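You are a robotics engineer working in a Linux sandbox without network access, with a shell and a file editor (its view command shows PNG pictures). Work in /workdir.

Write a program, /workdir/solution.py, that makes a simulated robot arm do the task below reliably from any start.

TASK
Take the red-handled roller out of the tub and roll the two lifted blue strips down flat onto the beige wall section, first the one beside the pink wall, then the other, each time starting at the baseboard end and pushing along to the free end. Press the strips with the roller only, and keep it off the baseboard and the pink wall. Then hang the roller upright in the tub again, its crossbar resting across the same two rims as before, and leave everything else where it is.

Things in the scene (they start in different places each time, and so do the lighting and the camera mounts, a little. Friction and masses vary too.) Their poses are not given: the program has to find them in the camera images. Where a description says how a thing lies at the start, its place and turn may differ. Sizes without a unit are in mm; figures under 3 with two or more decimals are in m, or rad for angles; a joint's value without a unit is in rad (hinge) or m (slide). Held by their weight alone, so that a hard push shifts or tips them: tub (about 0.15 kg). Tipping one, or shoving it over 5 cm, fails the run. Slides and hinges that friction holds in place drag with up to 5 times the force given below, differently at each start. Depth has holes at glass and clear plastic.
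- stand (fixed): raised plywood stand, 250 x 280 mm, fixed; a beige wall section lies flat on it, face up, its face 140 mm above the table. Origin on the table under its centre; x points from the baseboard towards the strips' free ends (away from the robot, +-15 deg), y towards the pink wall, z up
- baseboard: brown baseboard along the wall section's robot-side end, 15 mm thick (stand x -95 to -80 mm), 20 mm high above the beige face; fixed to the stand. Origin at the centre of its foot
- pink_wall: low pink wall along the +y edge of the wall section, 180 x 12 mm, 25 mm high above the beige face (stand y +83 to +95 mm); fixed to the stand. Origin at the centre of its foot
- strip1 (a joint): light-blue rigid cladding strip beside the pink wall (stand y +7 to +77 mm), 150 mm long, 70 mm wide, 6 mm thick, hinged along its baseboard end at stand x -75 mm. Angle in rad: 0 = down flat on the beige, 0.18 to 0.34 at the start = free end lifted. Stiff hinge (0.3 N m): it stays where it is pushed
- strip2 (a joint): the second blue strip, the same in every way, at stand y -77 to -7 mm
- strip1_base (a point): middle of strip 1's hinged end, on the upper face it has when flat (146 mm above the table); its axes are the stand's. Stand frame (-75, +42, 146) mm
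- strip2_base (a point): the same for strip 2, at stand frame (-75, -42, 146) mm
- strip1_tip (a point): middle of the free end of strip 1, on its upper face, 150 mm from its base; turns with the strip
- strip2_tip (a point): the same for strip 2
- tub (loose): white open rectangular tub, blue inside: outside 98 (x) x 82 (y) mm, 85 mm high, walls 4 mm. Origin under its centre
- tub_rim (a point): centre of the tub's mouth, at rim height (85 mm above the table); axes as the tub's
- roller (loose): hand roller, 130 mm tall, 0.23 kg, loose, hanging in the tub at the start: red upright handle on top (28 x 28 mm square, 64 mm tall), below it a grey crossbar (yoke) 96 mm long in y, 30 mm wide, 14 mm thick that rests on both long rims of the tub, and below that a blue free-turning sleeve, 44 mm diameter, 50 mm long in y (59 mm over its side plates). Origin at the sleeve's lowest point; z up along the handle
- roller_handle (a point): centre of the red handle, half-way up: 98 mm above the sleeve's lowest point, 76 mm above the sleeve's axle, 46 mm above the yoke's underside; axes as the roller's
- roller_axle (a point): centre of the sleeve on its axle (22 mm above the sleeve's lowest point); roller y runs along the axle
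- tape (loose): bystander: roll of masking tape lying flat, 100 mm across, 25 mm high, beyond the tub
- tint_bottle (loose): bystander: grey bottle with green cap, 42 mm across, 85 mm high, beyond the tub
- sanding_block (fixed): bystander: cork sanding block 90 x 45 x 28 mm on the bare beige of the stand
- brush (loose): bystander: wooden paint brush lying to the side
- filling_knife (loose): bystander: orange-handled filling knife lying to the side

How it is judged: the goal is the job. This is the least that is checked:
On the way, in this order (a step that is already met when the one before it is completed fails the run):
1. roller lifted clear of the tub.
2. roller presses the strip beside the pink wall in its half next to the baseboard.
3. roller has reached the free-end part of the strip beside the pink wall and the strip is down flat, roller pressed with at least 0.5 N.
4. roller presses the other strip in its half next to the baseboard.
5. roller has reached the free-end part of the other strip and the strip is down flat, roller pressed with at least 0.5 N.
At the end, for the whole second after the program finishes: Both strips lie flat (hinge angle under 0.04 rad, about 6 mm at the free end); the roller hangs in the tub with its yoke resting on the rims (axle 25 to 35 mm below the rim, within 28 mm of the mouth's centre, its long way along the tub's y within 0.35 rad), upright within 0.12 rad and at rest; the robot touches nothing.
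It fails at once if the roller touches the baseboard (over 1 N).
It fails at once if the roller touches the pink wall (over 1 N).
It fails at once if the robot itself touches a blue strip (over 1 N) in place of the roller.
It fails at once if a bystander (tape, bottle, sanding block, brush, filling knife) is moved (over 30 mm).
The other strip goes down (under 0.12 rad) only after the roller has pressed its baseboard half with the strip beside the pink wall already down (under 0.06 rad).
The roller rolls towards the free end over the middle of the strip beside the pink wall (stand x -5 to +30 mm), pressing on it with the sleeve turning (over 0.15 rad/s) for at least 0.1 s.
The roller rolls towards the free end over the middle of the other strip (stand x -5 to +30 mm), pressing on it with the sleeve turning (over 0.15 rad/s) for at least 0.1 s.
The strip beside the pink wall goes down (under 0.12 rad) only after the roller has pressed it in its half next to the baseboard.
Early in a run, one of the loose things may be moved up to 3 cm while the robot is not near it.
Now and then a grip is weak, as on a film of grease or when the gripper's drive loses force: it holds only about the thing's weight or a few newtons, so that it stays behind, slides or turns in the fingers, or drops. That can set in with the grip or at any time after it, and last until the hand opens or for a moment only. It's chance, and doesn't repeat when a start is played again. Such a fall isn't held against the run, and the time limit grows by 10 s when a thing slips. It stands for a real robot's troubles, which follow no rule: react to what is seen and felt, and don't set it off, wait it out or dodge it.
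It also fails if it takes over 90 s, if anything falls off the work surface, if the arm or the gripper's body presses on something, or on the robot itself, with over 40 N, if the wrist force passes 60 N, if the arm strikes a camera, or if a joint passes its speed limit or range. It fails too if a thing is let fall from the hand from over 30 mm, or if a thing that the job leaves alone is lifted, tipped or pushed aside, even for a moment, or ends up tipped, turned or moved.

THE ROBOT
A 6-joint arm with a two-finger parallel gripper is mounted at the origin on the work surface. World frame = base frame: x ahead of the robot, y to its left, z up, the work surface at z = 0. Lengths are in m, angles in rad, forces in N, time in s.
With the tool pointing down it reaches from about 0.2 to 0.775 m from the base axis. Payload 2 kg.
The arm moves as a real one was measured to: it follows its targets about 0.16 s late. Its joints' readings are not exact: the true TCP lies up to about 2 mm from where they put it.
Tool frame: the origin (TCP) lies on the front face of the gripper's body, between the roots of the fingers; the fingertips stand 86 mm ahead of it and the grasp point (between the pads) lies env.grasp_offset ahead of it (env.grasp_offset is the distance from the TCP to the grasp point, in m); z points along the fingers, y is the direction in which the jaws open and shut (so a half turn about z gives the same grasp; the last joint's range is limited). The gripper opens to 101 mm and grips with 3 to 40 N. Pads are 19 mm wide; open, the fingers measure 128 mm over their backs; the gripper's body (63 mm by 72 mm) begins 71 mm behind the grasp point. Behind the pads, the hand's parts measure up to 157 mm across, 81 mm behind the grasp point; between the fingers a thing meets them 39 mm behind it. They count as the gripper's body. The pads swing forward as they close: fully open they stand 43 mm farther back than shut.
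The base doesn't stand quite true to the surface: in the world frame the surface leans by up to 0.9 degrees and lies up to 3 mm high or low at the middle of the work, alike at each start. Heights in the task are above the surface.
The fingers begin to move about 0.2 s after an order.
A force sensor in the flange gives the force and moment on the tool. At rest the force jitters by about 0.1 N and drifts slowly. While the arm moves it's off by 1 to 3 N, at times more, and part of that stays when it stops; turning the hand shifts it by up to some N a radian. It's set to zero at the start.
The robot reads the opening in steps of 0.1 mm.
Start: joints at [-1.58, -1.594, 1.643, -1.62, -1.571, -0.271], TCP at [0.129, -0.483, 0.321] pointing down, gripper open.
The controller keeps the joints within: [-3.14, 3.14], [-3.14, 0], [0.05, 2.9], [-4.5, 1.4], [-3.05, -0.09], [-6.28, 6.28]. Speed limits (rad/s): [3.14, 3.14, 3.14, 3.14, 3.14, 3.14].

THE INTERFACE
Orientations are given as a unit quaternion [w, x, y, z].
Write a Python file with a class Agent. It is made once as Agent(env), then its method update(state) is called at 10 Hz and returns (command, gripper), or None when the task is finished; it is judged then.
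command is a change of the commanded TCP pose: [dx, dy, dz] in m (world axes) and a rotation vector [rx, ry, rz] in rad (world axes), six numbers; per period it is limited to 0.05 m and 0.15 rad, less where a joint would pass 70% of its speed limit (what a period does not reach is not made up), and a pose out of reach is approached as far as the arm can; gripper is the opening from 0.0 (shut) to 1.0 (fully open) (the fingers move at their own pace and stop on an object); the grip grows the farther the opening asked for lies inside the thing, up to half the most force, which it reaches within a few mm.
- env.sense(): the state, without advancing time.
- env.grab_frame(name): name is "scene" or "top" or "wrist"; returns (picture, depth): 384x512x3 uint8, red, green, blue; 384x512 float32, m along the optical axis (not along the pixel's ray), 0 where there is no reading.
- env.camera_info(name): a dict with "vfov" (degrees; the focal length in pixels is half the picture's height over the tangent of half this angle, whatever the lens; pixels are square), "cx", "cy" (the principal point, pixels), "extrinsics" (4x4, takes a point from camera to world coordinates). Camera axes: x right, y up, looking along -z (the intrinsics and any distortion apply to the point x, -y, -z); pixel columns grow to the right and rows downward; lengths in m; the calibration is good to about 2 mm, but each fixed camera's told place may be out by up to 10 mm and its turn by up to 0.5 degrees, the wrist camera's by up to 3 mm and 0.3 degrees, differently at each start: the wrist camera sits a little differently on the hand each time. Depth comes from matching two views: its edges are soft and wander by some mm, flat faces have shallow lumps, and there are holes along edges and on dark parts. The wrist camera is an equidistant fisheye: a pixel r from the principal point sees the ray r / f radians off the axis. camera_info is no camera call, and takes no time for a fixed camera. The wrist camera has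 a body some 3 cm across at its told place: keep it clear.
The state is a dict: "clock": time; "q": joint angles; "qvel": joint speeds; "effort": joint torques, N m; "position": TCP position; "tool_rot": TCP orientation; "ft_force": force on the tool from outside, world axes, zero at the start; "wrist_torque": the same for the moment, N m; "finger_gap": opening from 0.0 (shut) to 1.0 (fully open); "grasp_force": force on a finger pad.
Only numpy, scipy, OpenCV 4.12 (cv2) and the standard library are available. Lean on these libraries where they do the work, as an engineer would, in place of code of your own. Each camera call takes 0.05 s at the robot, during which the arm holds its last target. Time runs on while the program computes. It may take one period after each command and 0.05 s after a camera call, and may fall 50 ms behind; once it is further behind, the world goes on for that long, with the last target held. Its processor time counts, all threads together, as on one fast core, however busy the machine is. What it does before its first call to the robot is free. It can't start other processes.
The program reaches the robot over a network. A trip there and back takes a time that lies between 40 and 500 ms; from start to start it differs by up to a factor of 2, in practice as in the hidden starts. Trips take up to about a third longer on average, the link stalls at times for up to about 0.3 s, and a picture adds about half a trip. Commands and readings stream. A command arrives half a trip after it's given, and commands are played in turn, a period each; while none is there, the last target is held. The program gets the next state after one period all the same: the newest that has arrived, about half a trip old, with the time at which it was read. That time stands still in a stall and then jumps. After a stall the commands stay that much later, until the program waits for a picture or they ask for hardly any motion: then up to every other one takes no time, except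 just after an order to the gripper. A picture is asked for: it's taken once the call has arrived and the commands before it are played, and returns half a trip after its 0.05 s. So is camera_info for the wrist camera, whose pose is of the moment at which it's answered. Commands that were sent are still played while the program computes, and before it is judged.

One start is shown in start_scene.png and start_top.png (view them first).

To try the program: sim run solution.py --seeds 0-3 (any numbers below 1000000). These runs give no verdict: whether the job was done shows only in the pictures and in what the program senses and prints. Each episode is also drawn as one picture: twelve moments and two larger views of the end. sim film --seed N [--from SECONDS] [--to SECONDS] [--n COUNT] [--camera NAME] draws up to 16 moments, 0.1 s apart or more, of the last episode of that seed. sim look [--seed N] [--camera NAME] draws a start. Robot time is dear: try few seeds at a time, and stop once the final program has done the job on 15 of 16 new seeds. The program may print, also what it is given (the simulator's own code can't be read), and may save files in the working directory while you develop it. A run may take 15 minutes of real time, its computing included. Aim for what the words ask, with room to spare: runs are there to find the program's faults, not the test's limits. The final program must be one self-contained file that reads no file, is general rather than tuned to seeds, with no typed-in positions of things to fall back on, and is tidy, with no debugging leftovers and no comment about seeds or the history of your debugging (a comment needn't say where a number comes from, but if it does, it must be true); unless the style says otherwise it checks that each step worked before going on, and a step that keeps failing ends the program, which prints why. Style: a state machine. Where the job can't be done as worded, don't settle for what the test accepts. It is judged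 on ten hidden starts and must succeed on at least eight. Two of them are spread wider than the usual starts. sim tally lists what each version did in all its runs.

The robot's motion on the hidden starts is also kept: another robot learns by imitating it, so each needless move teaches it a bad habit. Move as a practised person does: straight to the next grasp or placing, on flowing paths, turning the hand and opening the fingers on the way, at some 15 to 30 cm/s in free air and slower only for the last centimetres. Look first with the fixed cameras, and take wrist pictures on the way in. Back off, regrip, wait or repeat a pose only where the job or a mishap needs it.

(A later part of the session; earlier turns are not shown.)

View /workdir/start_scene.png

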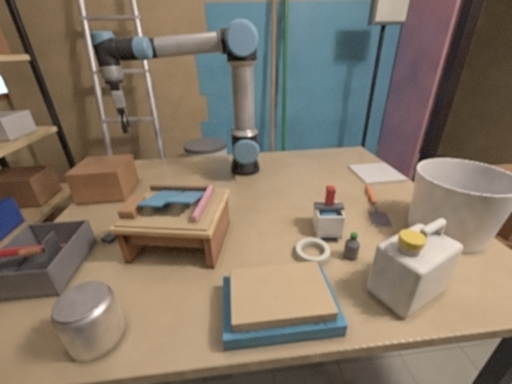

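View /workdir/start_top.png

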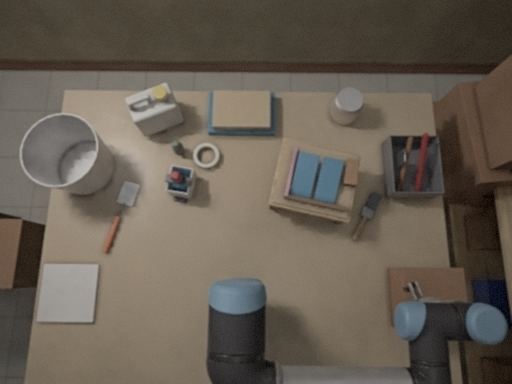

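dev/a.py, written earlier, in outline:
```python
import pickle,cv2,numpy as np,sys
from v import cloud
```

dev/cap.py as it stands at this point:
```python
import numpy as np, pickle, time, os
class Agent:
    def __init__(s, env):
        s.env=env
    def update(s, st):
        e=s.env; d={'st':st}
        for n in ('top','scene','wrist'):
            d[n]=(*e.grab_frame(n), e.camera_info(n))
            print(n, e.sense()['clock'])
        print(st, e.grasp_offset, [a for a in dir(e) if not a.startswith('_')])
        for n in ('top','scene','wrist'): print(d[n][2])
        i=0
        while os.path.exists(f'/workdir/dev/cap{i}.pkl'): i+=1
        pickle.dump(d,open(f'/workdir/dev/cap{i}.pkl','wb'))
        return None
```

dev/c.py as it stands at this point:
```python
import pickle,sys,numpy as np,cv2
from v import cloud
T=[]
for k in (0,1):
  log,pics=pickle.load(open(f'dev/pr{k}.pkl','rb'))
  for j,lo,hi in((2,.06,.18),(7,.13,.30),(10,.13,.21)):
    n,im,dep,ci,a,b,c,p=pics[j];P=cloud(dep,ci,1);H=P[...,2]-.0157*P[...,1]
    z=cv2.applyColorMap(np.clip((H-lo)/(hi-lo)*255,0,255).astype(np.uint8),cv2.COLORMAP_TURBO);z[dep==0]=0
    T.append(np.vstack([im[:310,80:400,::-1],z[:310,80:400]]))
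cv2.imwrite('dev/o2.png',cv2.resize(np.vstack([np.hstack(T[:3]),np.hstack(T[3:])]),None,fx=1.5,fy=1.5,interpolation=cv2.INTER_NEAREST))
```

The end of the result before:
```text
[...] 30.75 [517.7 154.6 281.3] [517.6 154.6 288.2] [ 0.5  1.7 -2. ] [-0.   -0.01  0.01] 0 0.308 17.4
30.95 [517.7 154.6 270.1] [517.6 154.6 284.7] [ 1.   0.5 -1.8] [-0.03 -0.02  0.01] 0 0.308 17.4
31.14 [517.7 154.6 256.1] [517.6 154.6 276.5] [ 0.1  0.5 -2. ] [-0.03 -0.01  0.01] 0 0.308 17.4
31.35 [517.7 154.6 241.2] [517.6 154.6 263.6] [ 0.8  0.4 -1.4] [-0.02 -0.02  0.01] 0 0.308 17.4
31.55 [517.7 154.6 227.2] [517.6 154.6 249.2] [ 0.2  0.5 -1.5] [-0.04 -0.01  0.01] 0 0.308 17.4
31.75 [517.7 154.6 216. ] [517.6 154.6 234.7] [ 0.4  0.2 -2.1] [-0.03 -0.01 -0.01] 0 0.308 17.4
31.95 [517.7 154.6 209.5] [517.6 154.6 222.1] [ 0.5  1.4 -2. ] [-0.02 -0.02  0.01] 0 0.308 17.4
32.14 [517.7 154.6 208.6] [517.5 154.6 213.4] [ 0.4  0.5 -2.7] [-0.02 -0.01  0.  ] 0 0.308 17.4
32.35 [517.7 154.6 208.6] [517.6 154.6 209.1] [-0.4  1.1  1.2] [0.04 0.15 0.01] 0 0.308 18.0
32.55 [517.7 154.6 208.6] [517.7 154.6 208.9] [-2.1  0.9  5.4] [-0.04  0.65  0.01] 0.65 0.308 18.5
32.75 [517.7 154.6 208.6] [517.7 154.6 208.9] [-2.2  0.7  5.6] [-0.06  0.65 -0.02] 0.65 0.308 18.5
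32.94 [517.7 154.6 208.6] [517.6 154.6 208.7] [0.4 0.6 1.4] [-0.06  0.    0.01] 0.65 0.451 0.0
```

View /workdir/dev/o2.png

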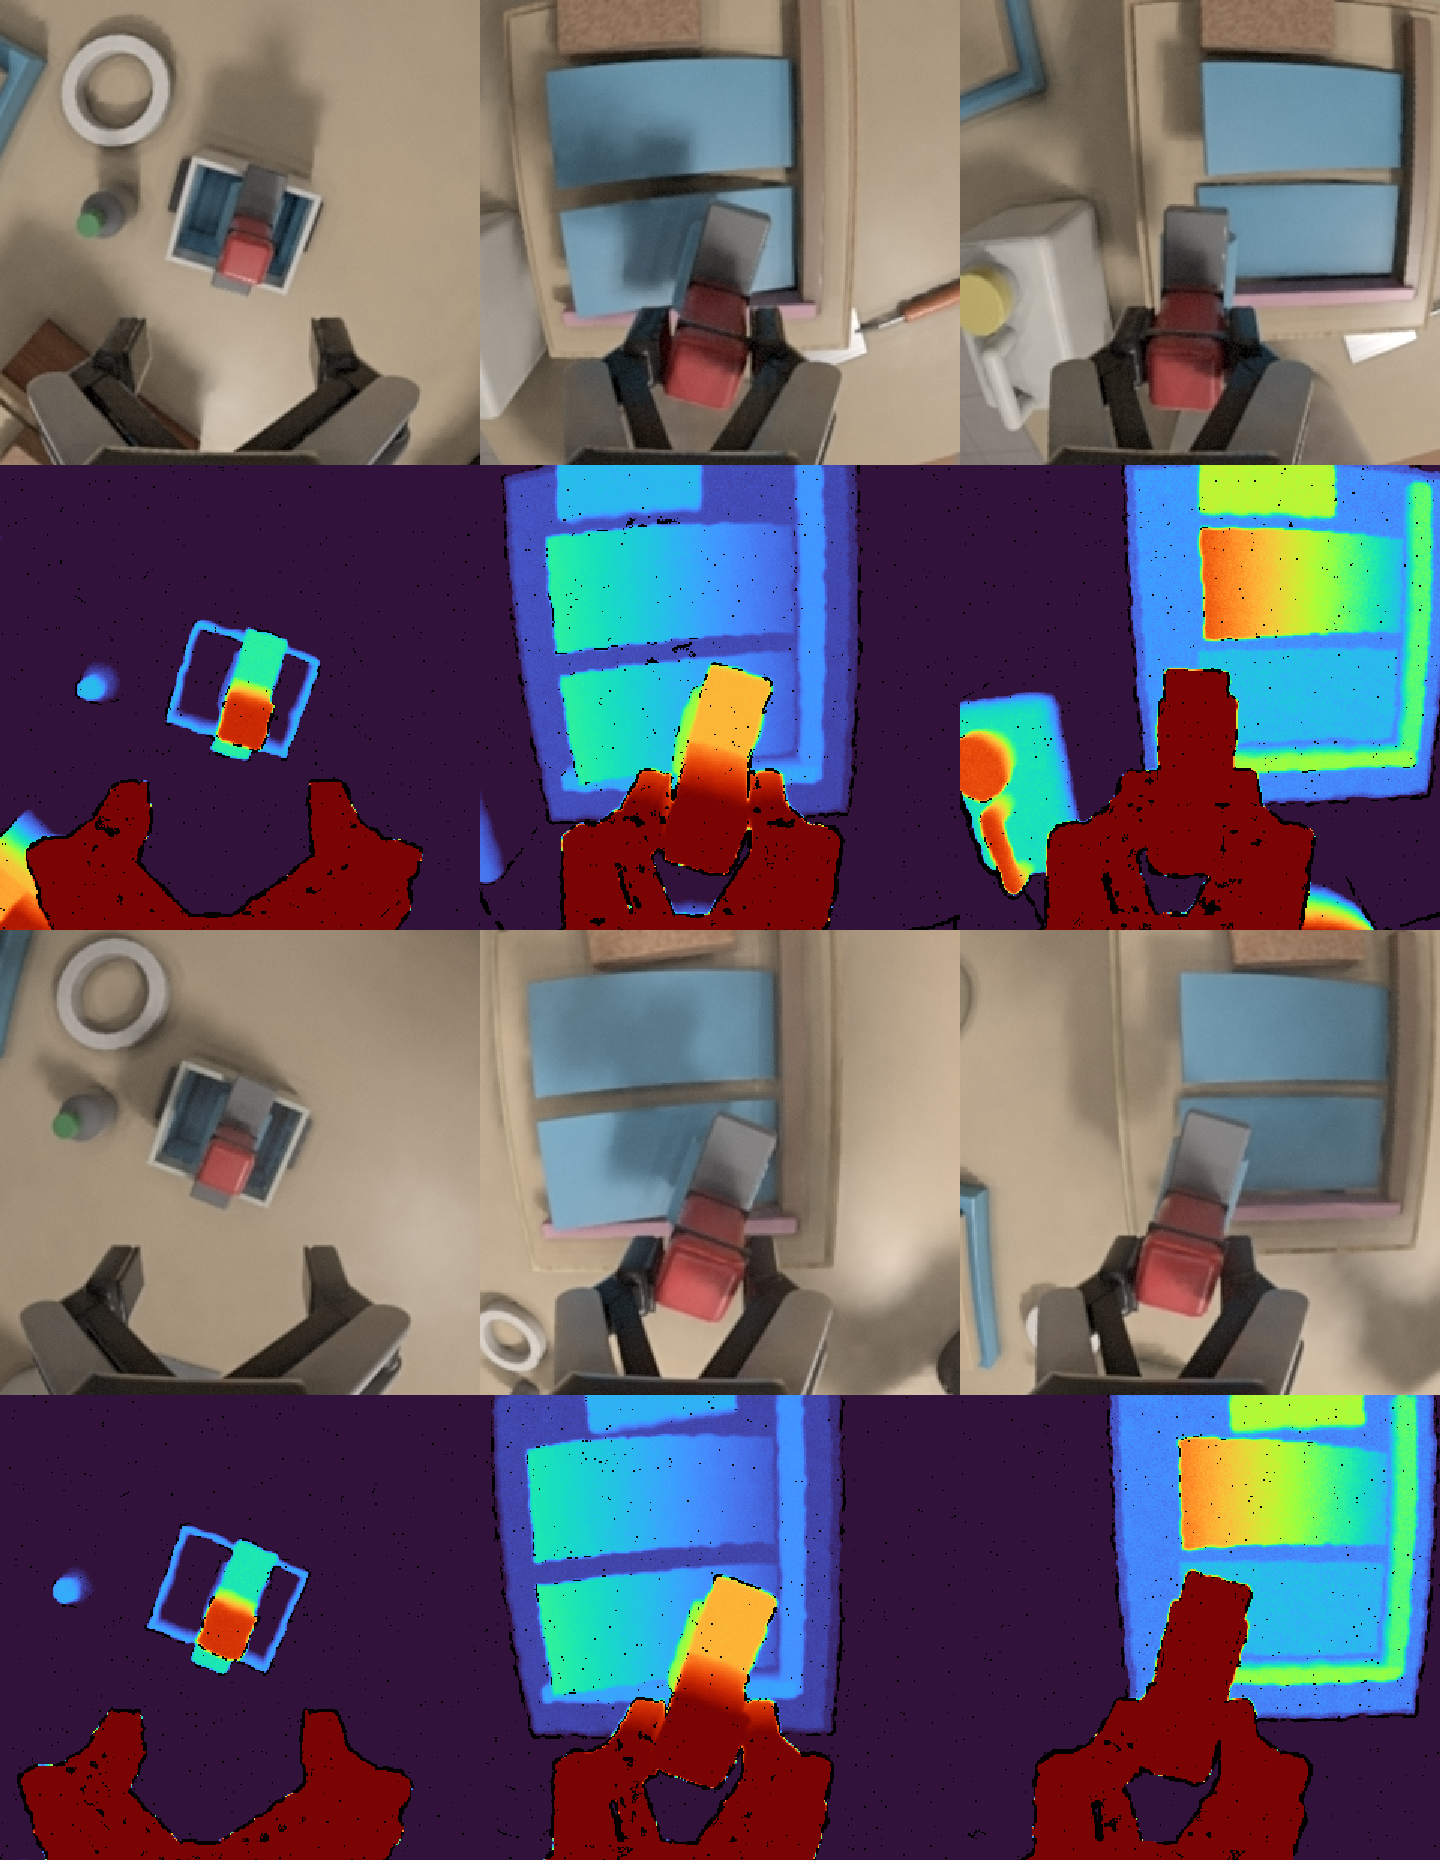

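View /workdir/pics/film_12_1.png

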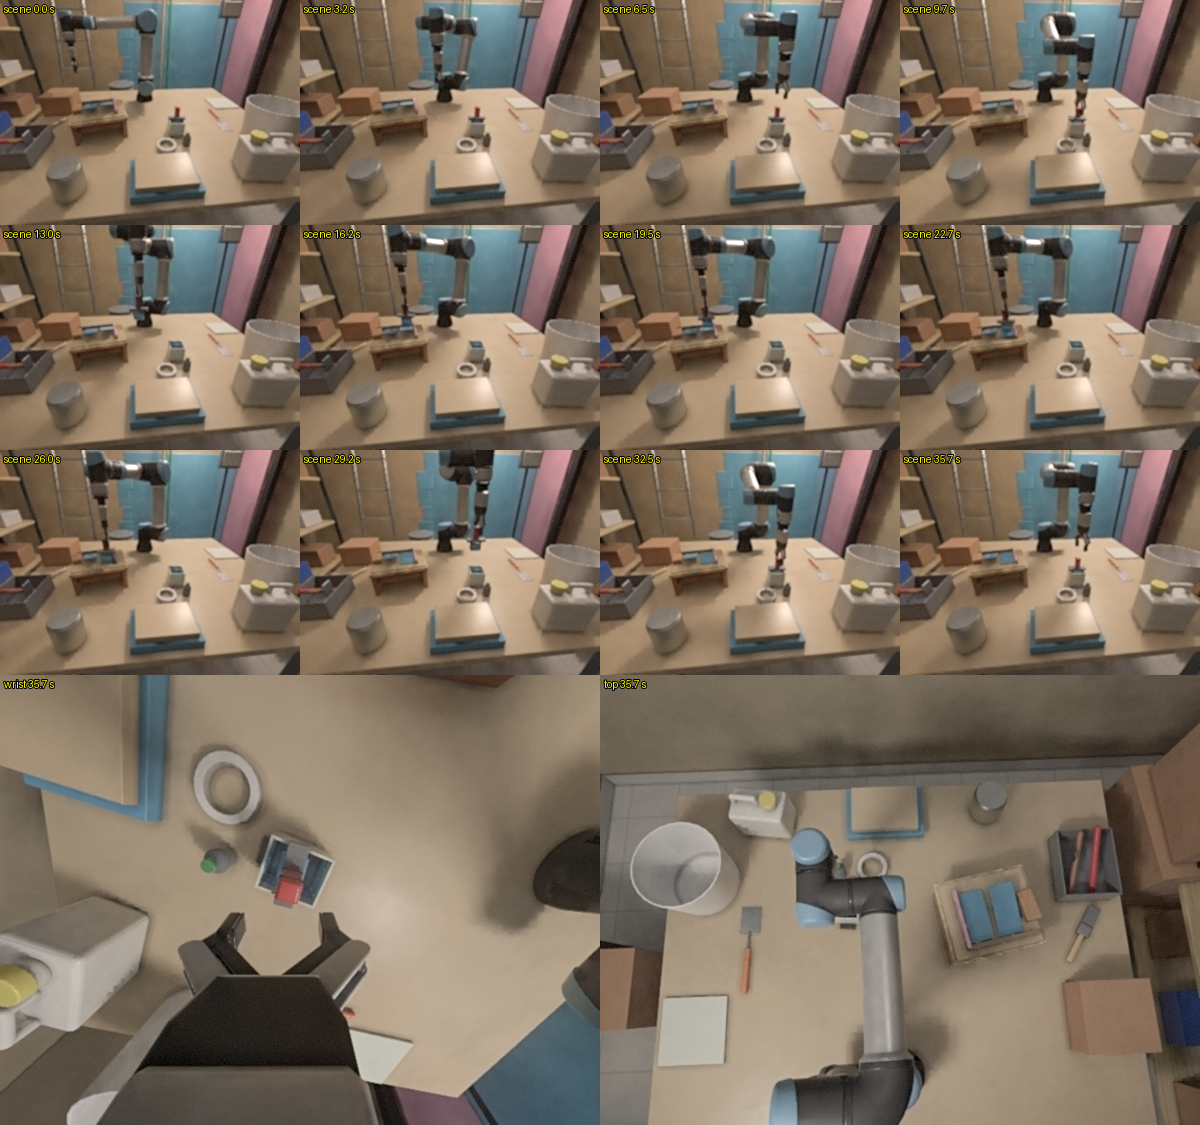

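```bash
cd /workdir; cat > solution.py <<'E'
"""Roll two lifted cladding strips flat with a hand roller, then hang it up again.

The program is a state machine.  Each state is a generator that yields one hand
pose per control period and returns the next state.  Poses are 4x4 matrices in
the table frame (z = 0 on the work surface) unless they are named otherwise.
"""
from enum import Enum, auto

import cv2
import numpy as np
from scipy.optimize import least_squares
from scipy.spatial.transform import Rotation

PERIOD = 0.1

# Roller, in its own frame.
SLEEVE_RADIUS = 0.022
YOKE_BOTTOM, YOKE_TOP, HANDLE_TOP = 0.052, 0.066, 0.130
HANDLE_MIDDLE = 0.098
GRASP_HEIGHT = 0.096

# Tub and stand, in their own frames.
RIM_HEIGHT = 0.085
FACE_HEIGHT, STRIP_TOP = 0.140, 0.146
HINGE_X, STRIP_LENGTH = -0.075, 0.150
STRIP_Y = (0.042, -0.042)
FLAT_ANGLE = 0.022

# A stroke: stand x of the axle where it starts, bears down, is flat and ends.
STROKE_X = (-0.047, -0.008, 0.050, 0.062)
STIFFNESS = 6000.0          # N/m, arm and grip in series
GRIP_STIFFNESS = 15000.0    # N/m, the part of it that the joints do not show
TOUCH_FORCE, START_FORCE, END_FORCE, MAX_FORCE = 3.0, 6.0, 13.0, 32.0

# Heights of the sleeve's lowest point while it is carried.
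CARRY_HEIGHT, STAND_HOVER, TUB_HOVER = 0.225, 0.200, 0.125
LOOK_HEIGHT = 0.310         # of the TCP, with the hand empty

FAST, NEAR, ROLLING, SLOW, CREEP = 0.27, 0.14, 0.055, 0.04, 0.004   # m/s
TURN_SPEED = 0.9                                                    # rad/s
OPEN, SHUT = 0.65, 0.0
HELD_GAP = (0.22, 0.42)
FIRM_GRIP = 9.0
MAX_TRIES = 4

# Hand pointing down, jaws along x, wrist camera on the -y side.
HAND_DOWN = np.array([[0.0, -1, 0], [-1, 0, 0], [0, 0, -1]])


# ---------------------------------------------------------------- geometry

def pose(position=(0, 0, 0), rotation=np.eye(3)):
    matrix = np.eye(4)
    matrix[:3, :3], matrix[:3, 3] = rotation, position
    return matrix


def turn(rotvec):
    return Rotation.from_rotvec(rotvec).as_matrix()


def upright(position, yaw):
    return pose(position, turn([0, 0, yaw]))


def inverse(matrix):
    return np.linalg.inv(matrix)


def apply(matrix, points):
    return np.asarray(points) @ matrix[:3, :3].T + matrix[:3, 3]


def heading(matrix):
    """Yaw of a frame, taken from its y axis."""
    return np.arctan2(-matrix[0, 1], matrix[1, 1])


def tilt(matrix):
    return np.arccos(np.clip(matrix[2, 2], -1, 1))


def rotation_between(start, end):
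    return Rotation.from_matrix(end[:3, :3] @ start[:3, :3].T).as_rotvec()


def raised(matrix, height):
    return pose((0, 0, height)) @ matrix


def at_height(matrix, height):
    return raised(matrix, height - matrix[2, 3])


def blend(start, end, share):
    return pose(start[:3, 3] + share * (end[:3, 3] - start[:3, 3]),
                turn(share * rotation_between(start, end)) @ start[:3, :3])


def flowing_path(start, legs, window=5):
    """Poses, one a period, along (pose, speed) legs with rounded corners and soft ends."""
    times, knots = [0.0], [np.r_[start[:3, 3], 0, 0, 0]]
    for goal, speed in legs:
        knots.append(np.r_[goal[:3, 3], rotation_between(start, goal)])
        step = knots[-1] - knots[-2]
        times.append(times[-1] + max(np.linalg.norm(step[:3]) / speed,
                                     np.linalg.norm(step[3:]) / TURN_SPEED, 1e-3))
    clock = np.arange(2 - window, np.ceil(times[-1] / PERIOD) + window) * PERIOD
    kernel = np.hanning(window + 2)[1:-1]
    samples = np.column_stack([np.convolve(np.interp(clock, times, values), kernel / kernel.sum(), "valid")
                               for values in np.transpose(knots)])
    return [pose(sample[:3], turn(sample[3:]) @ start[:3, :3]) for sample in samples]


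def sleeve_height(x, angle):
    """Stand z of the sleeve's lowest point when it rests on a strip with its axle at stand x."""
    return STRIP_TOP + (x - HINGE_X) * np.tan(angle) + SLEEVE_RADIUS * (1 / np.cos(angle) - 1)


# ---------------------------------------------------------------- shapes

def box_distance(points, centre, size):
    excess = np.abs(points - centre) - np.divide(size, 2)
    return np.linalg.norm(np.maximum(excess, 0), axis=1) + np.minimum(excess.max(axis=1), 0)


def handle_distance(points):
    return box_distance(points, (0, 0, HANDLE_MIDDLE), (0.028, 0.028, 0.064))


def roller_distance(points):
    yoke = box_distance(points, (0, 0, (YOKE_BOTTOM + YOKE_TOP) / 2), (0.030, 0.096, 0.014))
    radial = np.hypot(points[:, 0], points[:, 2] - SLEEVE_RADIUS)
    sleeve = np.maximum(radial - SLEEVE_RADIUS, np.abs(points[:, 1]) - 0.027)
    return np.minimum.reduce([handle_distance(points), yoke, sleeve])


def tub_distance(points):
    outside = box_distance(points, (0, 0, RIM_HEIGHT / 2), (0.098, 0.082, RIM_HEIGHT))
    hollow = box_distance(points, (0, 0, RIM_HEIGHT), (0.090, 0.074, 2 * RIM_HEIGHT))
    return np.maximum(outside, -hollow)


def strip_distance(points, side, angle):
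    local = (points - (HINGE_X, STRIP_Y[side], STRIP_TOP)) @ turn([0, -angle, 0])
    return box_distance(local, (STRIP_LENGTH / 2, 0, -0.003), (STRIP_LENGTH, 0.070, 0.006))


# ---------------------------------------------------------------- perception

def thin(points, count):
    return points[np.linspace(0, len(points) - 1, min(count, len(points))).astype(int)]


def robust_fit(residuals, start, steps):
    """Least squares that first pulls in from afar, then ignores what does not fit."""
    values = np.array(start, float)
    for loss, scale in (("soft_l1", 0.003), ("cauchy", 0.0015)):
        values = least_squares(residuals, values, loss=loss, f_scale=scale, x_scale=steps,
                               ftol=1e-3, max_nfev=20).x
    return values


class View:
    """The coloured points of one picture."""

    def __init__(self, picture, depth, rays, camera, edge_jump):
        jump = cv2.morphologyEx(cv2.medianBlur(depth, 3), cv2.MORPH_GRADIENT, np.ones((3, 3)))
        valid = (depth > 0) & (depth < 2.0) & (jump < edge_jump)
        self.points = apply(camera, rays[valid] * depth[valid, None])
        hue, saturation, value = cv2.cvtColor(picture, cv2.COLOR_RGB2HSV)[valid].T
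        self.red = ((hue < 6) | (hue > 172)) & (saturation > 95) & (value > 35)
        self.blue = (hue > 88) & (hue < 115) & (saturation > 35) & (value > 45)

    def transform(self, matrix):
        self.points = apply(matrix, self.points)

    def between(self, low, high):
        return (self.points[:, 2] > low) & (self.points[:, 2] < high)

    def around(self, centre, radius):
        return np.hypot(self.points[:, 0] - centre[0], self.points[:, 1] - centre[1]) < radius


def pixel_rays(info, fisheye):
    """Per pixel, the camera-frame point at unit depth."""
    focal = 192 / np.tan(np.radians(info["vfov"]) / 2)
    x, y = np.meshgrid((np.arange(512) - info["cx"]) / focal, (np.arange(384) - info["cy"]) / focal)
    if fisheye:
        angle = np.maximum(np.hypot(x, y), 1e-9)
        x, y = x * np.tan(angle) / angle, y * np.tan(angle) / angle
    return np.dstack([x, -y, -np.ones_like(x)])


def fit_table(view):
    """Frame of the work surface in the frame of the view's points."""
    points = thin(view.points[view.between(-0.03, 0.03) & view.around((0.45, 0), 0.6)], 3000)
    design = np.column_stack([points[:, :2], np.ones(len(points))])
    near = np.ones(len(points), bool)
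    for gate in (0.012, 0.006, 0.004, 0.003):
        plane = np.linalg.lstsq(design[near], points[near, 2], rcond=None)[0]
        near = np.abs(design @ plane - points[:, 2]) < gate
    return pose((0, 0, plane[2]), turn([plane[1], -plane[0], 0]))


def clusters(points, cell=0.012):
    """Split points into groups that hang together when seen from above, largest first."""
    if not len(points):
        return []
    index = ((points[:, :2] - points[:, :2].min(axis=0)) / cell).astype(int)
    grid = np.zeros(index.max(axis=0) + 1, np.uint8)
    grid[tuple(index.T)] = 1
    labels = cv2.connectedComponents(grid)[1][tuple(index.T)]
    return sorted((points[labels == label] for label in np.unique(labels)), key=len, reverse=True)


def spot_stand(view):
    """Rough stand pose from the outline of the two blue strips."""
    blue = view.points[view.blue & view.between(0.135, 0.21) & view.around((0.5, 0), 0.6)]
    for group in clusters(blue, 0.025):
        centre, size, angle = cv2.minAreaRect(group[:, :2].astype(np.float32) * 1000)
        if 120 < min(size) and max(size) < 200:
            yaw = (np.radians(angle) + np.pi / 4) % (np.pi / 2) - np.pi / 4
            return upright((centre[0] / 1000, centre[1] / 1000, 0), yaw)
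    return None


def spot_hanging_roller(view, stand):
    """Rough pose of the roller in the tub: a small red top with a crossbar below it."""
    beside_stand = np.abs(apply(inverse(stand), view.points)[:, :2]).max(axis=1) > 0.13
    red = view.points[view.red & view.between(0.135, 0.185) & beside_stand & view.around((0, 0), 0.8)]
    for group in clusters(red):
        top = group[group[:, 2] > np.percentile(group[:, 2], 90) - 0.008]
        centre = top.mean(axis=0)
        yoke = view.points[view.between(0.091, 0.108) & view.around(centre, 0.058)]
        if len(top) < 4 or len(yoke) < 20 or centre[2] < 0.148 or np.ptp(top[:, :2], axis=0).max() > 0.06:
            continue
        offsets = yoke[:, :2] - centre[:2]
        across = np.linalg.eigh(offsets.T @ offsets)[1][:, 0]
        return upright((*centre[:2], RIM_HEIGHT - YOKE_BOTTOM), np.arctan(across[1] / across[0]))
    return None


def fit_roller(red, body, guess):
    """Roller pose from red handle points and other points on it; None if they do not match."""
    if len(red) < 30 or len(body) < 30:
        return None
    red, body = thin(red, 250), thin(body, 350)
    pivot = pose((0, 0, HANDLE_MIDDLE))

    def placed(values):
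        return guess @ pivot @ pose(values[:3], turn(values[3:])) @ inverse(pivot)

    def residuals(values):
        local = inverse(placed(values))
        return np.r_[handle_distance(apply(local, red)), roller_distance(apply(local, body))]

    values = robust_fit(residuals, np.zeros(6), [0.01] * 3 + [0.2] * 3)
    return placed(values) if np.mean(np.abs(residuals(values)) < 0.003) > 0.7 else None


def fit_hanging_roller(view, guess):
    near = view.around(guess[:3, 3], 0.062) & view.between(RIM_HEIGHT + 0.008, 0.18)
    return fit_roller(view.points[near & view.red], view.points[near & ~view.red], guess)


def fit_held_roller(view, hand, guess, floor):
    """Roller pose in the hand's frame; points lower than `floor` belong to other things."""
    near = view.around(hand[:3, 3], 0.16) & view.between(floor, 1.0)
    local, red = apply(inverse(hand), view.points[near]), view.red[near]
    central = np.abs(local[:, 1]) < 0.05
    return fit_roller(local[red & central], local[~red & central & (local[:, 2] > 0.09)], guess)


def fit_tub(view, guess):
    """Tub pose from its walls and rim; None if they do not match."""
    points = thin(view.points[view.around(guess[:3, 3], 0.085) & view.between(0.068, RIM_HEIGHT + 0.005)], 400)
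    if len(points) < 60:
        return None

    def residuals(values):
        return tub_distance(apply(inverse(upright((*values[:2], 0), values[2])), points))

    for shift in ((0, 0), (0.02, 0), (-0.02, 0), (0, 0.02), (0, -0.02)):
        values = robust_fit(residuals, [*(guess[:2, 3] + shift), heading(guess)], [0.01, 0.01, 0.2])
        if np.mean(np.abs(residuals(values)) < 0.003) > 0.7:
            return upright((*values[:2], 0), values[2])
    return None


def stand_points(view, stand):
    """In the stand's frame: the blue points of each strip, and the points of the bare face."""
    near = view.around(stand[:3, 3], 0.16) & view.between(0.125, 0.21)
    local, blue = apply(inverse(stand), view.points[near]), view.blue[near]
    on_strips = blue & (local[:, 2] < STRIP_TOP + 0.008 + 0.37 * (local[:, 0] - HINGE_X + 0.02))
    face = local[~blue & (np.abs(local[:, 2] - FACE_HEIGHT) < 0.006)
                 & (local[:, 0] > -0.07) & (local[:, 0] < 0.1) & (np.abs(local[:, 1] + 0.02) < 0.1)]
    return local[on_strips], face


def fit_stand(view, guess):
    """Stand pose and both strip angles; None if the points do not match."""
    blue, face = stand_points(view, guess)
    if len(blue) < 500 or len(face) < 100:
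        return None
    blue, height = thin(blue, 1500), np.median(face[:, 2]) - FACE_HEIGHT

    def residuals(values):
        local = apply(inverse(upright((*values[:2], height), values[2])), blue)
        return np.minimum(strip_distance(local, 0, values[3]), strip_distance(local, 1, values[4]))

    angles = [strip_angle(blue - (0, 0, height), side) for side in (0, 1)]
    if None in angles:
        return None
    values = robust_fit(residuals, [0, 0, 0, *angles], [0.01, 0.01, 0.1, 0.1, 0.1])
    if np.mean(np.abs(residuals(values)) < 0.003) < 0.85:
        return None
    return guess @ upright((*values[:2], height), values[2]), list(values[3:])


def strip_angle(blue, side):
    """Hinge angle of one strip from stand-frame blue points on its outer part."""
    outer = blue[(np.abs(blue[:, 1] - STRIP_Y[side]) < 0.03) & (blue[:, 0] > 0)]
    if len(outer) < 30:
        return None
    return float(np.median(np.arctan2(outer[:, 2] - STRIP_TOP, outer[:, 0] - HINGE_X)))


# ---------------------------------------------------------------- state machine

class State(Enum):
    SURVEY = auto()
    APPROACH = auto()
    GRASP = auto()
    CARRY = auto()
    INSPECT = auto()
    TOUCH = auto()
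    ROLL = auto()
    LIFT_OFF = auto()
    RETURN = auto()
    HANG = auto()
    RELEASE = auto()
    RECOVER = auto()
    DONE = auto()


class GiveUp(Exception):
    """A step keeps failing."""


class RollerLost(Exception):
    """The fingers have closed on nothing."""


class Agent:
    def __init__(self, env):
        self.env = env
        self.sensed = None
        self.target = None          # commanded hand pose, world frame
        self.opening = 1.0
        self.table = np.eye(4)      # table frame in the world frame
        self.rays = {}
        self.hand_eye = None
        self.stand = self.tub = self.roller = None
        self.in_hand = None         # roller pose in the hand's frame while it is held
        self.angles = None
        self.rolled = [False, False]
        self.free_force = 0.0       # vertical wrist force with the roller hanging free
        self.contact_offset = 0.0   # felt less seen height of the strip under the roller
        self.failures = {}
        self.machine = self.run()

    def update(self, state):
        self.sensed = state
        if self.target is None:
            self.target = self.world_hand()
        goal = next(self.machine, None)
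        if goal is None:
            return None
        goal = self.table @ goal
        command = np.r_[goal[:3, 3] - self.target[:3, 3], rotation_between(self.target, goal)]
        self.target = goal
        return command, self.opening

    def run(self):
        state = State.SURVEY
        try:
            while state is not State.DONE:
                try:
                    state = yield from getattr(self, state.name.lower())()
                except RollerLost:
                    self.failed("the roller left the hand")
                    state = State.RECOVER
            print("Done: both strips are flat and the roller hangs in the tub.")
        except GiveUp as reason:
            print(f"Stopped in {state.name}: {reason}.")

    def failed(self, what):
        self.failures[what] = self.failures.get(what, 0) + 1
        if self.failures[what] >= MAX_TRIES:
            raise GiveUp(f"{what}, {MAX_TRIES} times")
        print(f"{self.sensed['clock']:.1f} s: {what}.")

    # ------------------------------------------------------------ sensing

    def world_hand(self):
        rotation = Rotation.from_quat(self.sensed["tool_rot"], scalar_first=True)
        return pose(self.sensed["position"], rotation.as_matrix())

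    @property
    def hand(self):
        return inverse(self.table) @ self.world_hand()

    @property
    def commanded(self):
        return inverse(self.table) @ self.target

    @property
    def press(self):
        return self.sensed["ft_force"][2] - self.free_force

    @property
    def side(self):
        """The strip whose turn it is."""
        return self.rolled.index(False)

    def look_fixed(self, name):
        """Points from a fixed camera, levelled on the surface as that camera sees it."""
        info = self.env.camera_info(name)
        view = View(*self.env.grab_frame(name), pixel_rays(info, False), info["extrinsics"], np.inf)
        view.transform(inverse(fit_table(view)))
        return view

    def look(self):
        """Points from the wrist camera, once the hand has come to rest."""
        yield from self.hold()
        picture, depth = self.env.grab_frame("wrist")
        self.sensed = self.env.sense()
        return View(picture, depth, self.rays, self.hand @ self.hand_eye, 0.012)

    # ------------------------------------------------------------ motion

    def step(self, goal):
        yield goal
        if self.in_hand is not None and self.sensed["finger_gap"] < HELD_GAP[0]:
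            raise RollerLost

    def hold(self):
        yield from self.step(self.commanded)

    def move(self, *legs, window=5):
        for goal in flowing_path(self.commanded, legs, window):
            yield from self.step(goal)

    def wait_for(self, condition, seconds):
        for _ in range(round(seconds / PERIOD)):
            if condition():
                return True
            yield from self.hold()
        return condition()

    def arrived(self, tolerance):
        return np.linalg.norm(self.hand[:2, 3] - self.commanded[:2, 3]) < tolerance

    def grasp_pose(self, roller):
        return roller @ pose((0, 0, GRASP_HEIGHT + self.env.grasp_offset), HAND_DOWN)

    def holding_at(self, roller):
        """Hand pose that puts the held roller at the given pose."""
        return roller @ inverse(self.in_hand)

    def over_strip(self, x, height):
        return self.holding_at(self.stand @ pose((x, STRIP_Y[self.side], height)))

    def over_tub(self, height):
        return self.holding_at(raised(self.tub, height))

    def on_stand(self, hand):
        """Stand-frame position of the held roller for a hand pose."""
        return (inverse(self.stand) @ hand @ self.in_hand)[:3, 3]

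    # ------------------------------------------------------------ states

    def survey(self):
        """Find the stand and the roller with a fixed camera."""
        info = self.env.camera_info("wrist")
        self.rays = pixel_rays(info, True)
        self.hand_eye = inverse(self.world_hand()) @ info["extrinsics"]
        for name in ("top", "scene"):
            view = self.look_fixed(name)
            if self.stand is None:
                self.stand = spot_stand(view)
            if self.stand is not None:
                self.roller = spot_hanging_roller(view, self.stand)
            if self.roller is not None:
                return State.APPROACH
        self.failed("the stand and the roller are not both in view")
        yield from self.hold()
        return State.SURVEY

    def approach(self):
        """Bring the open hand over the roller and measure the roller and the tub."""
        self.opening = OPEN
        yield from self.move((at_height(self.grasp_pose(self.roller), LOOK_HEIGHT), FAST), window=7)
        view = yield from self.look()
        if self.tub is None:
            level = fit_table(view)
            self.table = self.table @ level
            view.transform(inverse(level))
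        guess = spot_hanging_roller(view, self.stand)
        roller = None if guess is None else fit_hanging_roller(view, guess)
        tub = None if roller is None else fit_tub(view, roller)
        if tub is None:
            self.failed("the roller is not seen hanging in the tub")
            return State.APPROACH
        self.roller, self.tub = upright(roller[:3, 3], heading(roller)), tub
        self.roller[:2, 3] = apply(roller, (0, 0, GRASP_HEIGHT))[:2]
        return State.GRASP

    def grasp(self):
        """Close the jaws on the handle, along the rolling direction."""
        grasp = self.grasp_pose(self.roller)
        yield from self.move((raised(grasp, 0.055), NEAR), (raised(grasp, 0.01), NEAR), (grasp, SLOW))
        self.opening = SHUT
        firm = yield from self.wait_for(lambda: self.sensed["grasp_force"] > FIRM_GRIP, 2.0)
        if firm and HELD_GAP[0] < self.sensed["finger_gap"] < HELD_GAP[1]:
            self.in_hand = inverse(grasp) @ self.roller
            return State.CARRY
        self.failed("the fingers have no firm hold of the handle")
        self.opening = OPEN
        yield from self.wait_for(lambda: self.sensed["finger_gap"] > OPEN - 0.15, 2.0)
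        return State.APPROACH

    def carry(self):
        """Lift the roller out of the tub and take it over the baseboard end of the next strip."""
        start = self.commanded @ self.in_hand
        clear = self.holding_at(at_height(start, TUB_HOVER))
        above = self.over_strip(STROKE_X[0], CARRY_HEIGHT)
        crest = at_height(blend(clear, above, 0.1), above[2, 3])
        yield from self.move((clear, 0.18), (crest, FAST), (blend(crest, above, 0.8), FAST),
                             (self.over_strip(STROKE_X[0], STAND_HOVER + 0.01), NEAR), window=7)
        return State.INSPECT

    def inspect(self):
        """Over the stand: measure the roller in the hand and the strips, and choose what is next."""
        view = yield from self.look()
        self.free_force = self.sensed["ft_force"][2]
        held = fit_held_roller(view, self.hand, self.in_hand, 0.215)
        if held is None:
            self.failed("the roller is not seen in the hand")
            return State.INSPECT
        self.in_hand = held
        if self.angles is None:
            self.stand, self.angles = fit_stand(view, self.stand) or (self.stand, None)
            if self.angles is None:
                self.failed("the strips are not seen")
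                return State.INSPECT
            return State.TOUCH
        blue = stand_points(view, self.stand)[0]
        for side in (0, 1):
            angle = strip_angle(blue, side)
            if angle is not None:
                self.angles[side] = angle
                if self.rolled[side] and angle > FLAT_ANGLE:
                    self.failed(f"strip {side + 1} is not flat yet")
                    self.rolled[side] = False
        return State.RETURN if all(self.rolled) else State.TOUCH

    def touch(self):
        """Set the roller down at the baseboard end of the strip."""
        x = STROKE_X[0]
        seen = sleeve_height(x, self.angles[self.side])
        yield from self.move((self.over_strip(x, seen + 0.025), NEAR), (self.over_strip(x, seen + 0.006), NEAR),
                             (self.over_strip(x, seen), SLOW))
        for depth in np.arange(0, 0.012, CREEP * PERIOD):
            if self.press > TOUCH_FORCE:
                self.contact_offset = self.on_stand(self.hand)[2] + self.press / GRIP_STIFFNESS - seen
                return State.ROLL
            yield from self.step(self.over_strip(x, seen - depth))
        self.failed("the roller does not meet the strip")
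        yield from self.move((self.over_strip(x, STAND_HOVER), NEAR))
        return State.INSPECT

    def roll(self):
        """Push along the strip: follow its slope, then bear it down where the lever is long."""
        start, bear, flat, end = STROKE_X
        seen_angle = self.angles[self.side]
        depth = sleeve_height(start, seen_angle) + self.contact_offset - self.on_stand(self.commanded)[2]
        first_angle = seen_angle - max(depth, START_FORCE / STIFFNESS) / (start - HINGE_X + 0.008)
        last_angle = -END_FORCE / STIFFNESS / (end - HINGE_X)
        relief = 0.0
        for along in flowing_path(pose((start, 0, 0)), [(pose((end, 0, 0)), ROLLING)], 3):
            x = along[0, 3]
            share = (1 - np.cos(np.pi * np.clip((x - bear) / (flat - bear), 0, 1))) / 2
            angle = first_angle + share * (last_angle - first_angle)
            if self.press > MAX_FORCE:
                relief += 0.0005
            yield from self.step(self.over_strip(x, sleeve_height(x, angle) + self.contact_offset + relief))
        yield from self.wait_for(lambda: self.arrived(0.006), 1.5)
        for _ in range(round(0.008 / (CREEP * PERIOD))):
            if self.press > END_FORCE - 4:
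                break
            yield from self.step(raised(self.commanded, -CREEP * PERIOD))
        return State.LIFT_OFF

    def lift_off(self):
        """Leave the free end, towards the next strip or else towards the tub."""
        up = self.over_strip(STROKE_X[-1], STAND_HOVER)
        back = self.over_strip(STROKE_X[-1] - 0.025, STAND_HOVER)
        self.rolled[self.side] = True
        if all(self.rolled):
            yield from self.move((up, NEAR))
        else:
            yield from self.move((back, NEAR), (self.over_strip(STROKE_X[0], STAND_HOVER), 0.2))
        return State.INSPECT

    def return_(self):
        """Carry the roller back over the tub and measure both again."""
        over = self.over_tub(STAND_HOVER + 0.01)
        yield from self.move((blend(at_height(self.commanded, over[2, 3]), over, 0.93), FAST),
                             (self.over_tub(TUB_HOVER), 0.2), window=7)
        view = yield from self.look()
        self.free_force = self.sensed["ft_force"][2]
        held = fit_held_roller(view, self.hand, self.in_hand, 0.15)
        tub = fit_tub(view, self.tub)
        if held is None or tub is None:
            self.failed("the roller and the tub are not both seen")
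            return State.RETURN
        self.in_hand, self.tub = held, tub
        return State.HANG

    def hang(self):
        """Lower the roller until the rims carry its crossbar."""
        rest = RIM_HEIGHT - YOKE_BOTTOM
        yield from self.move((self.over_tub(RIM_HEIGHT + 0.015), NEAR), (self.over_tub(rest + 0.01), 0.1),
                             (self.over_tub(rest + 0.001), SLOW))
        for depth in np.arange(-0.001, 0.008, CREEP * PERIOD):
            if self.press > TOUCH_FORCE:
                break
            yield from self.step(self.over_tub(rest - depth))
        return State.RELEASE

    def release(self):
        """Let go, draw the hand off the handle and check how the roller hangs."""
        self.roller, self.in_hand, self.opening = self.commanded @ self.in_hand, None, OPEN
        yield from self.wait_for(lambda: self.sensed["finger_gap"] > 0.36, 2.0)
        yield from self.move((raised(self.commanded, 0.08), 0.2))
        view = yield from self.look()
        roller = fit_hanging_roller(view, self.roller)
        tub = fit_tub(view, self.tub)
        if roller is not None and tub is not None:
            local = inverse(tub) @ roller
            if (tilt(local) < 0.08 and abs(heading(local)) < 0.2 and np.hypot(*local[:2, 3]) < 0.02
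                    and abs(local[2, 3] - RIM_HEIGHT + YOKE_BOTTOM) < 0.005):
                return State.DONE if all(self.rolled) else State.APPROACH
        self.failed("the roller does not hang properly")
        return State.APPROACH

    def recover(self):
        raise GiveUp("lost")
        yield
E
sed -i 's/RETURN/BRING_BACK/g; s/def return_/def bring_back/' solution.py
cat > dev/t.py <<'E'
import sys,pickle,time;sys.path.insert(0,'.')
from solution import *
np.set_printoptions(precision=4,suppress=True,linewidth=200)
def d(T): return None if T is None else np.r_[T[:3,3]*1000,Rotation.from_matrix(T[:3,:3]).as_rotvec()].round(3)
for i in range(10):
    c=pickle.load(open(f'dev/cap{i}.pkl','rb'));s=None
    for n in('top','scene'):
        t=time.time();im,dep,ci=c[n];v=View(im,dep,pixel_rays(ci,False),ci['extrinsics'],np.inf);v.transform(inverse(fit_table(v)))
        s2=spot_stand(v);s=s if s is not None else s2;print(i,n,d(s2),d(spot_hanging_roller(v,s)),round(time.time()-t,3))
for k in(0,1):
    log,pics=pickle.load(open(f'dev/pr{k}.pkl','rb'))
    n,im,dep,ci=pics[0][:4];v=View(im,dep,pixel_rays(ci,False),ci['extrinsics'],np.inf);v.transform(inverse(fit_table(v)));s=spot_stand(v);print(d(s),d(spot_hanging_roller(v,s)))
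    G=inverse(pose((0,0,.1712),HAND_DOWN));first=True
    for j,(n,im,dep,ci,a,b,c,p) in enumerate(pics):
        if j==0:continue
        t=time.time();R=pixel_rays(ci,True);t=time.time();v=View(im,dep,R,ci['extrinsics'],.012)
        if j==1:T=fit_table(v);print('table',d(T))
        v.transform(inverse(T));hand=inverse(T)@pose(c['position'],Rotation.from_quat(c['tool_rot'],scalar_first=True).as_matrix());t1=time.time()-t
        if j in(1,2,12):
            g=spot_hanging_roller(v,s);r=fit_hanging_roller(v,g);print(j,'hang',d(g),d(r),'tub',d(fit_tub(v,g)));tub=g
        if j in(5,6,7,10,11):
            h=fit_held_roller(v,hand,G,.215 if j in(6,7,10) else .15);print(j,'held',d(inverse(G)@h) if h is not None else None)
        if j in(5,11):print('  tub',d(fit_tub(v,tub)))
        if j in(6,7,10):
            r=fit_stand(v,s);print('  stand',d(r[0]),np.array(r[1]),[strip_angle(stand_points(v,r[0])[0],q) for q in(0,1)])
        print('   t',round(t1,3),round(time.time()-t,3))
E
OMP_NUM_THREADS=1 python3 dev/t.py
```

```text
0 top [ 446.672 -269.785    0.       0.       0.       0.157] [497.764 162.36   33.      0.      0.     -0.045] 0.074
0 scene None [522.067 145.895  33.      0.      0.     -0.096] 0.063
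1 top [548.822 280.309   0.      0.      0.     -0.221] [515.723 -95.337  33.      0.      0.      0.254] 0.066
1 scene [541.483 268.639   0.      0.      0.     -0.189] [516.158 -97.026  33.      0.      0.      0.295] 0.07
2 top [ 499.324 -197.535    0.       0.       0.       0.154] [487.72   72.336  33.      0.      0.      0.312] 0.052
2 scene None None 0.062
3 top [ 467.507 -340.092    0.       0.       0.      -0.09 ] [539.757 298.259  33.      0.      0.     -0.316] 0.05
3 scene [ 470.036 -336.843    0.       0.       0.      -0.057] [549.616 295.14   33.      0.      0.     -0.379] 0.058
4 top [545.745 119.319   0.      0.      0.      0.188] [ 549.417 -176.957   33.       0.       0.       0.101] 0.052
4 scene [551.386 124.386   0.      0.      0.      0.084] [ 559.801 -166.77    33.       0.       0.       0.171] 0.06
5 top [ 504.337 -316.28     0.       0.       0.      -0.177] [411.678 153.073  33.      0.      0.      0.333] 0.053
5 scene [ 494.256 -304.781    0.       0.       0.      -0.118] [414.485 159.426  33.      0.      0.      0.168] 0.061
6 top [452.611 231.837   0.      0.      0.     -0.054] [ 504.225 -307.946   33.       0.       0.      -0.279] 0.052
6 scene None [ 524.519 -301.343   33.       0.       0.      -0.128] 0.043
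7 top [ 542.643 -243.679    0.       0.       0.      -0.034] [499.366 247.507  33.      0.      0.     -0.408] 0.038
7 scene None [509.034 253.089  33.      0.      0.     -0.341] 0.043
8 top [567.903 231.133   0.      0.      0.      0.026] [ 556.389 -145.048   33.       0.       0.       0.062] 0.043
8 scene [570.685 229.454   0.      0.      0.     -0.039] [ 579.315 -140.681   33.       0.       0.      -0.031] 0.068
9 top [ 520.985 -144.586    0.       0.       0.       0.044] [535.158 253.646  33.      0.      0.      0.155] 0.044
9 scene [ 501.712 -136.598    0.       0.       0.       0.064] [528.782 253.661  33.      0.      0.      0.118] 0.043
[548.822 280.309   0.      0.      0.     -0.221] [515.723 -95.337  33.      0.      0.      0.254]
table [ 0.     0.     3.297  0.014 -0.004  0.   ]
1 hang [516.351 -97.695  33.      0.      0.      0.296] [513.651 -95.359  31.798  -0.005  -0.007   0.309] tub [521.188 -95.669   0.      0.      0.      0.301]
   t 0.029 0.091
2 hang [ 513.344 -100.982   33.       0.       0.       0.297] [512.493 -98.325  31.847  -0.011   0.016   0.324] tub [516.897 -99.472   0.      0.      0.      0.304]
   t 0.017 0.065
   t 0.02 0.02
   t 0.022 0.022
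5 held [-0.288  1.142 -1.271 -0.008  0.006 -0.302]
  tub [517.375 -97.966   0.      0.      0.      0.282]
   t 0.015 0.054
6 held [-0.863  1.482 -1.251 -0.003  0.033 -0.277]
  stand [542.619 279.888  -0.03    0.      0.     -0.18 ] [0.2982 0.2976] [0.2982011424377971, 0.2978349166225326]
   t 0.014 0.067
7 held [ 0.456  0.83  -1.318 -0.009  0.017 -0.256]
  stand [542.546 279.794  -0.819   0.      0.     -0.177] [0.2982 0.2984] [0.2983315538210952, 0.29815367386859903]
   t 0.016 0.069
   t 0.014 0.014
   t 0.015 0.015
10 held [ 0.546  2.34  -1.454 -0.017  0.005 -0.051]
  stand [543.314 278.697   0.118   0.      0.     -0.181] [-0.0087  0.2969] [-0.0066683683965078795, 0.2974605939345978]
   t 0.016 0.073
11 held [ 0.935  2.312 -1.4   -0.017 -0.003 -0.035]
  tub [517.973 -98.548   0.      0.      0.      0.296]
   t 0.015 0.043
12 hang [ 518.495 -105.629   33.       0.       0.      -0.704] [ 526.038 -119.589   58.42     0.002   -0.008   -1.048] tub [518.866 -93.116   0.      0.      0.      0.142]
   t 0.019 0.086
[ 446.672 -269.785    0.       0.       0.       0.157] [497.764 162.36   33.      0.      0.     -0.045]
table [ 0.     0.     0.462  0.012 -0.004  0.   ]
1 hang [512.439 149.5    33.      0.      0.     -0.09 ] [512.407 152.634  32.689  -0.002  -0.013  -0.084] tub [517.75  150.417   0.      0.      0.     -0.069]
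   t 0.021 0.067
2 hang [510.393 146.867  33.      0.      0.     -0.096] [510.668 149.346  32.802  -0.005  -0.006  -0.088] tub [516.483 147.128   0.      0.      0.     -0.066]
   t 0.018 0.064
   t 0.019 0.019
   t 0.02 0.02
5 held [ 0.246 -7.252 -0.779 -0.008  0.004 -0.375]
  tub [516.408 147.353   0.      0.      0.     -0.065]
   t 0.017 0.064
6 held [ 0.636 -6.998 -0.647 -0.005 -0.002 -0.362]
  stand [ 455.397 -283.018   -0.553    0.       0.       0.202] [0.3139 0.2699] [0.3137554840398487, 0.2705739115364842]
   t 0.016 0.08
7 held [ 0.389 -7.366 -0.804 -0.01  -0.    -0.395]
  stand [ 455.92  -282.958   -0.995    0.       0.       0.207] [0.3139 0.2709] [0.31393579957455153, 0.2714131538145843]
   t 0.016 0.103
   t 0.021 0.022
   t 0.015 0.015
10 held [-1.754 -7.424 -0.655  0.003  0.015 -0.285]
  stand [ 456.179 -283.343    0.299    0.       0.       0.201] [0.0095 0.272 ] [0.008725482744515437, 0.2717335822918885]
   t 0.014 0.083
11 held [-3.021 -7.02  -0.653  0.006  0.027 -0.268]
  tub [519.242 147.221   0.      0.      0.     -0.072]
   t 0.016 0.071
12 hang [521.515 135.943  33.      0.      0.     -1.244] [516.578 121.119  58.817  -0.002  -0.001  -1.565] tub [507.511 137.013   0.     -0.     -0.     -1.687]
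   t 0.024 0.087
```

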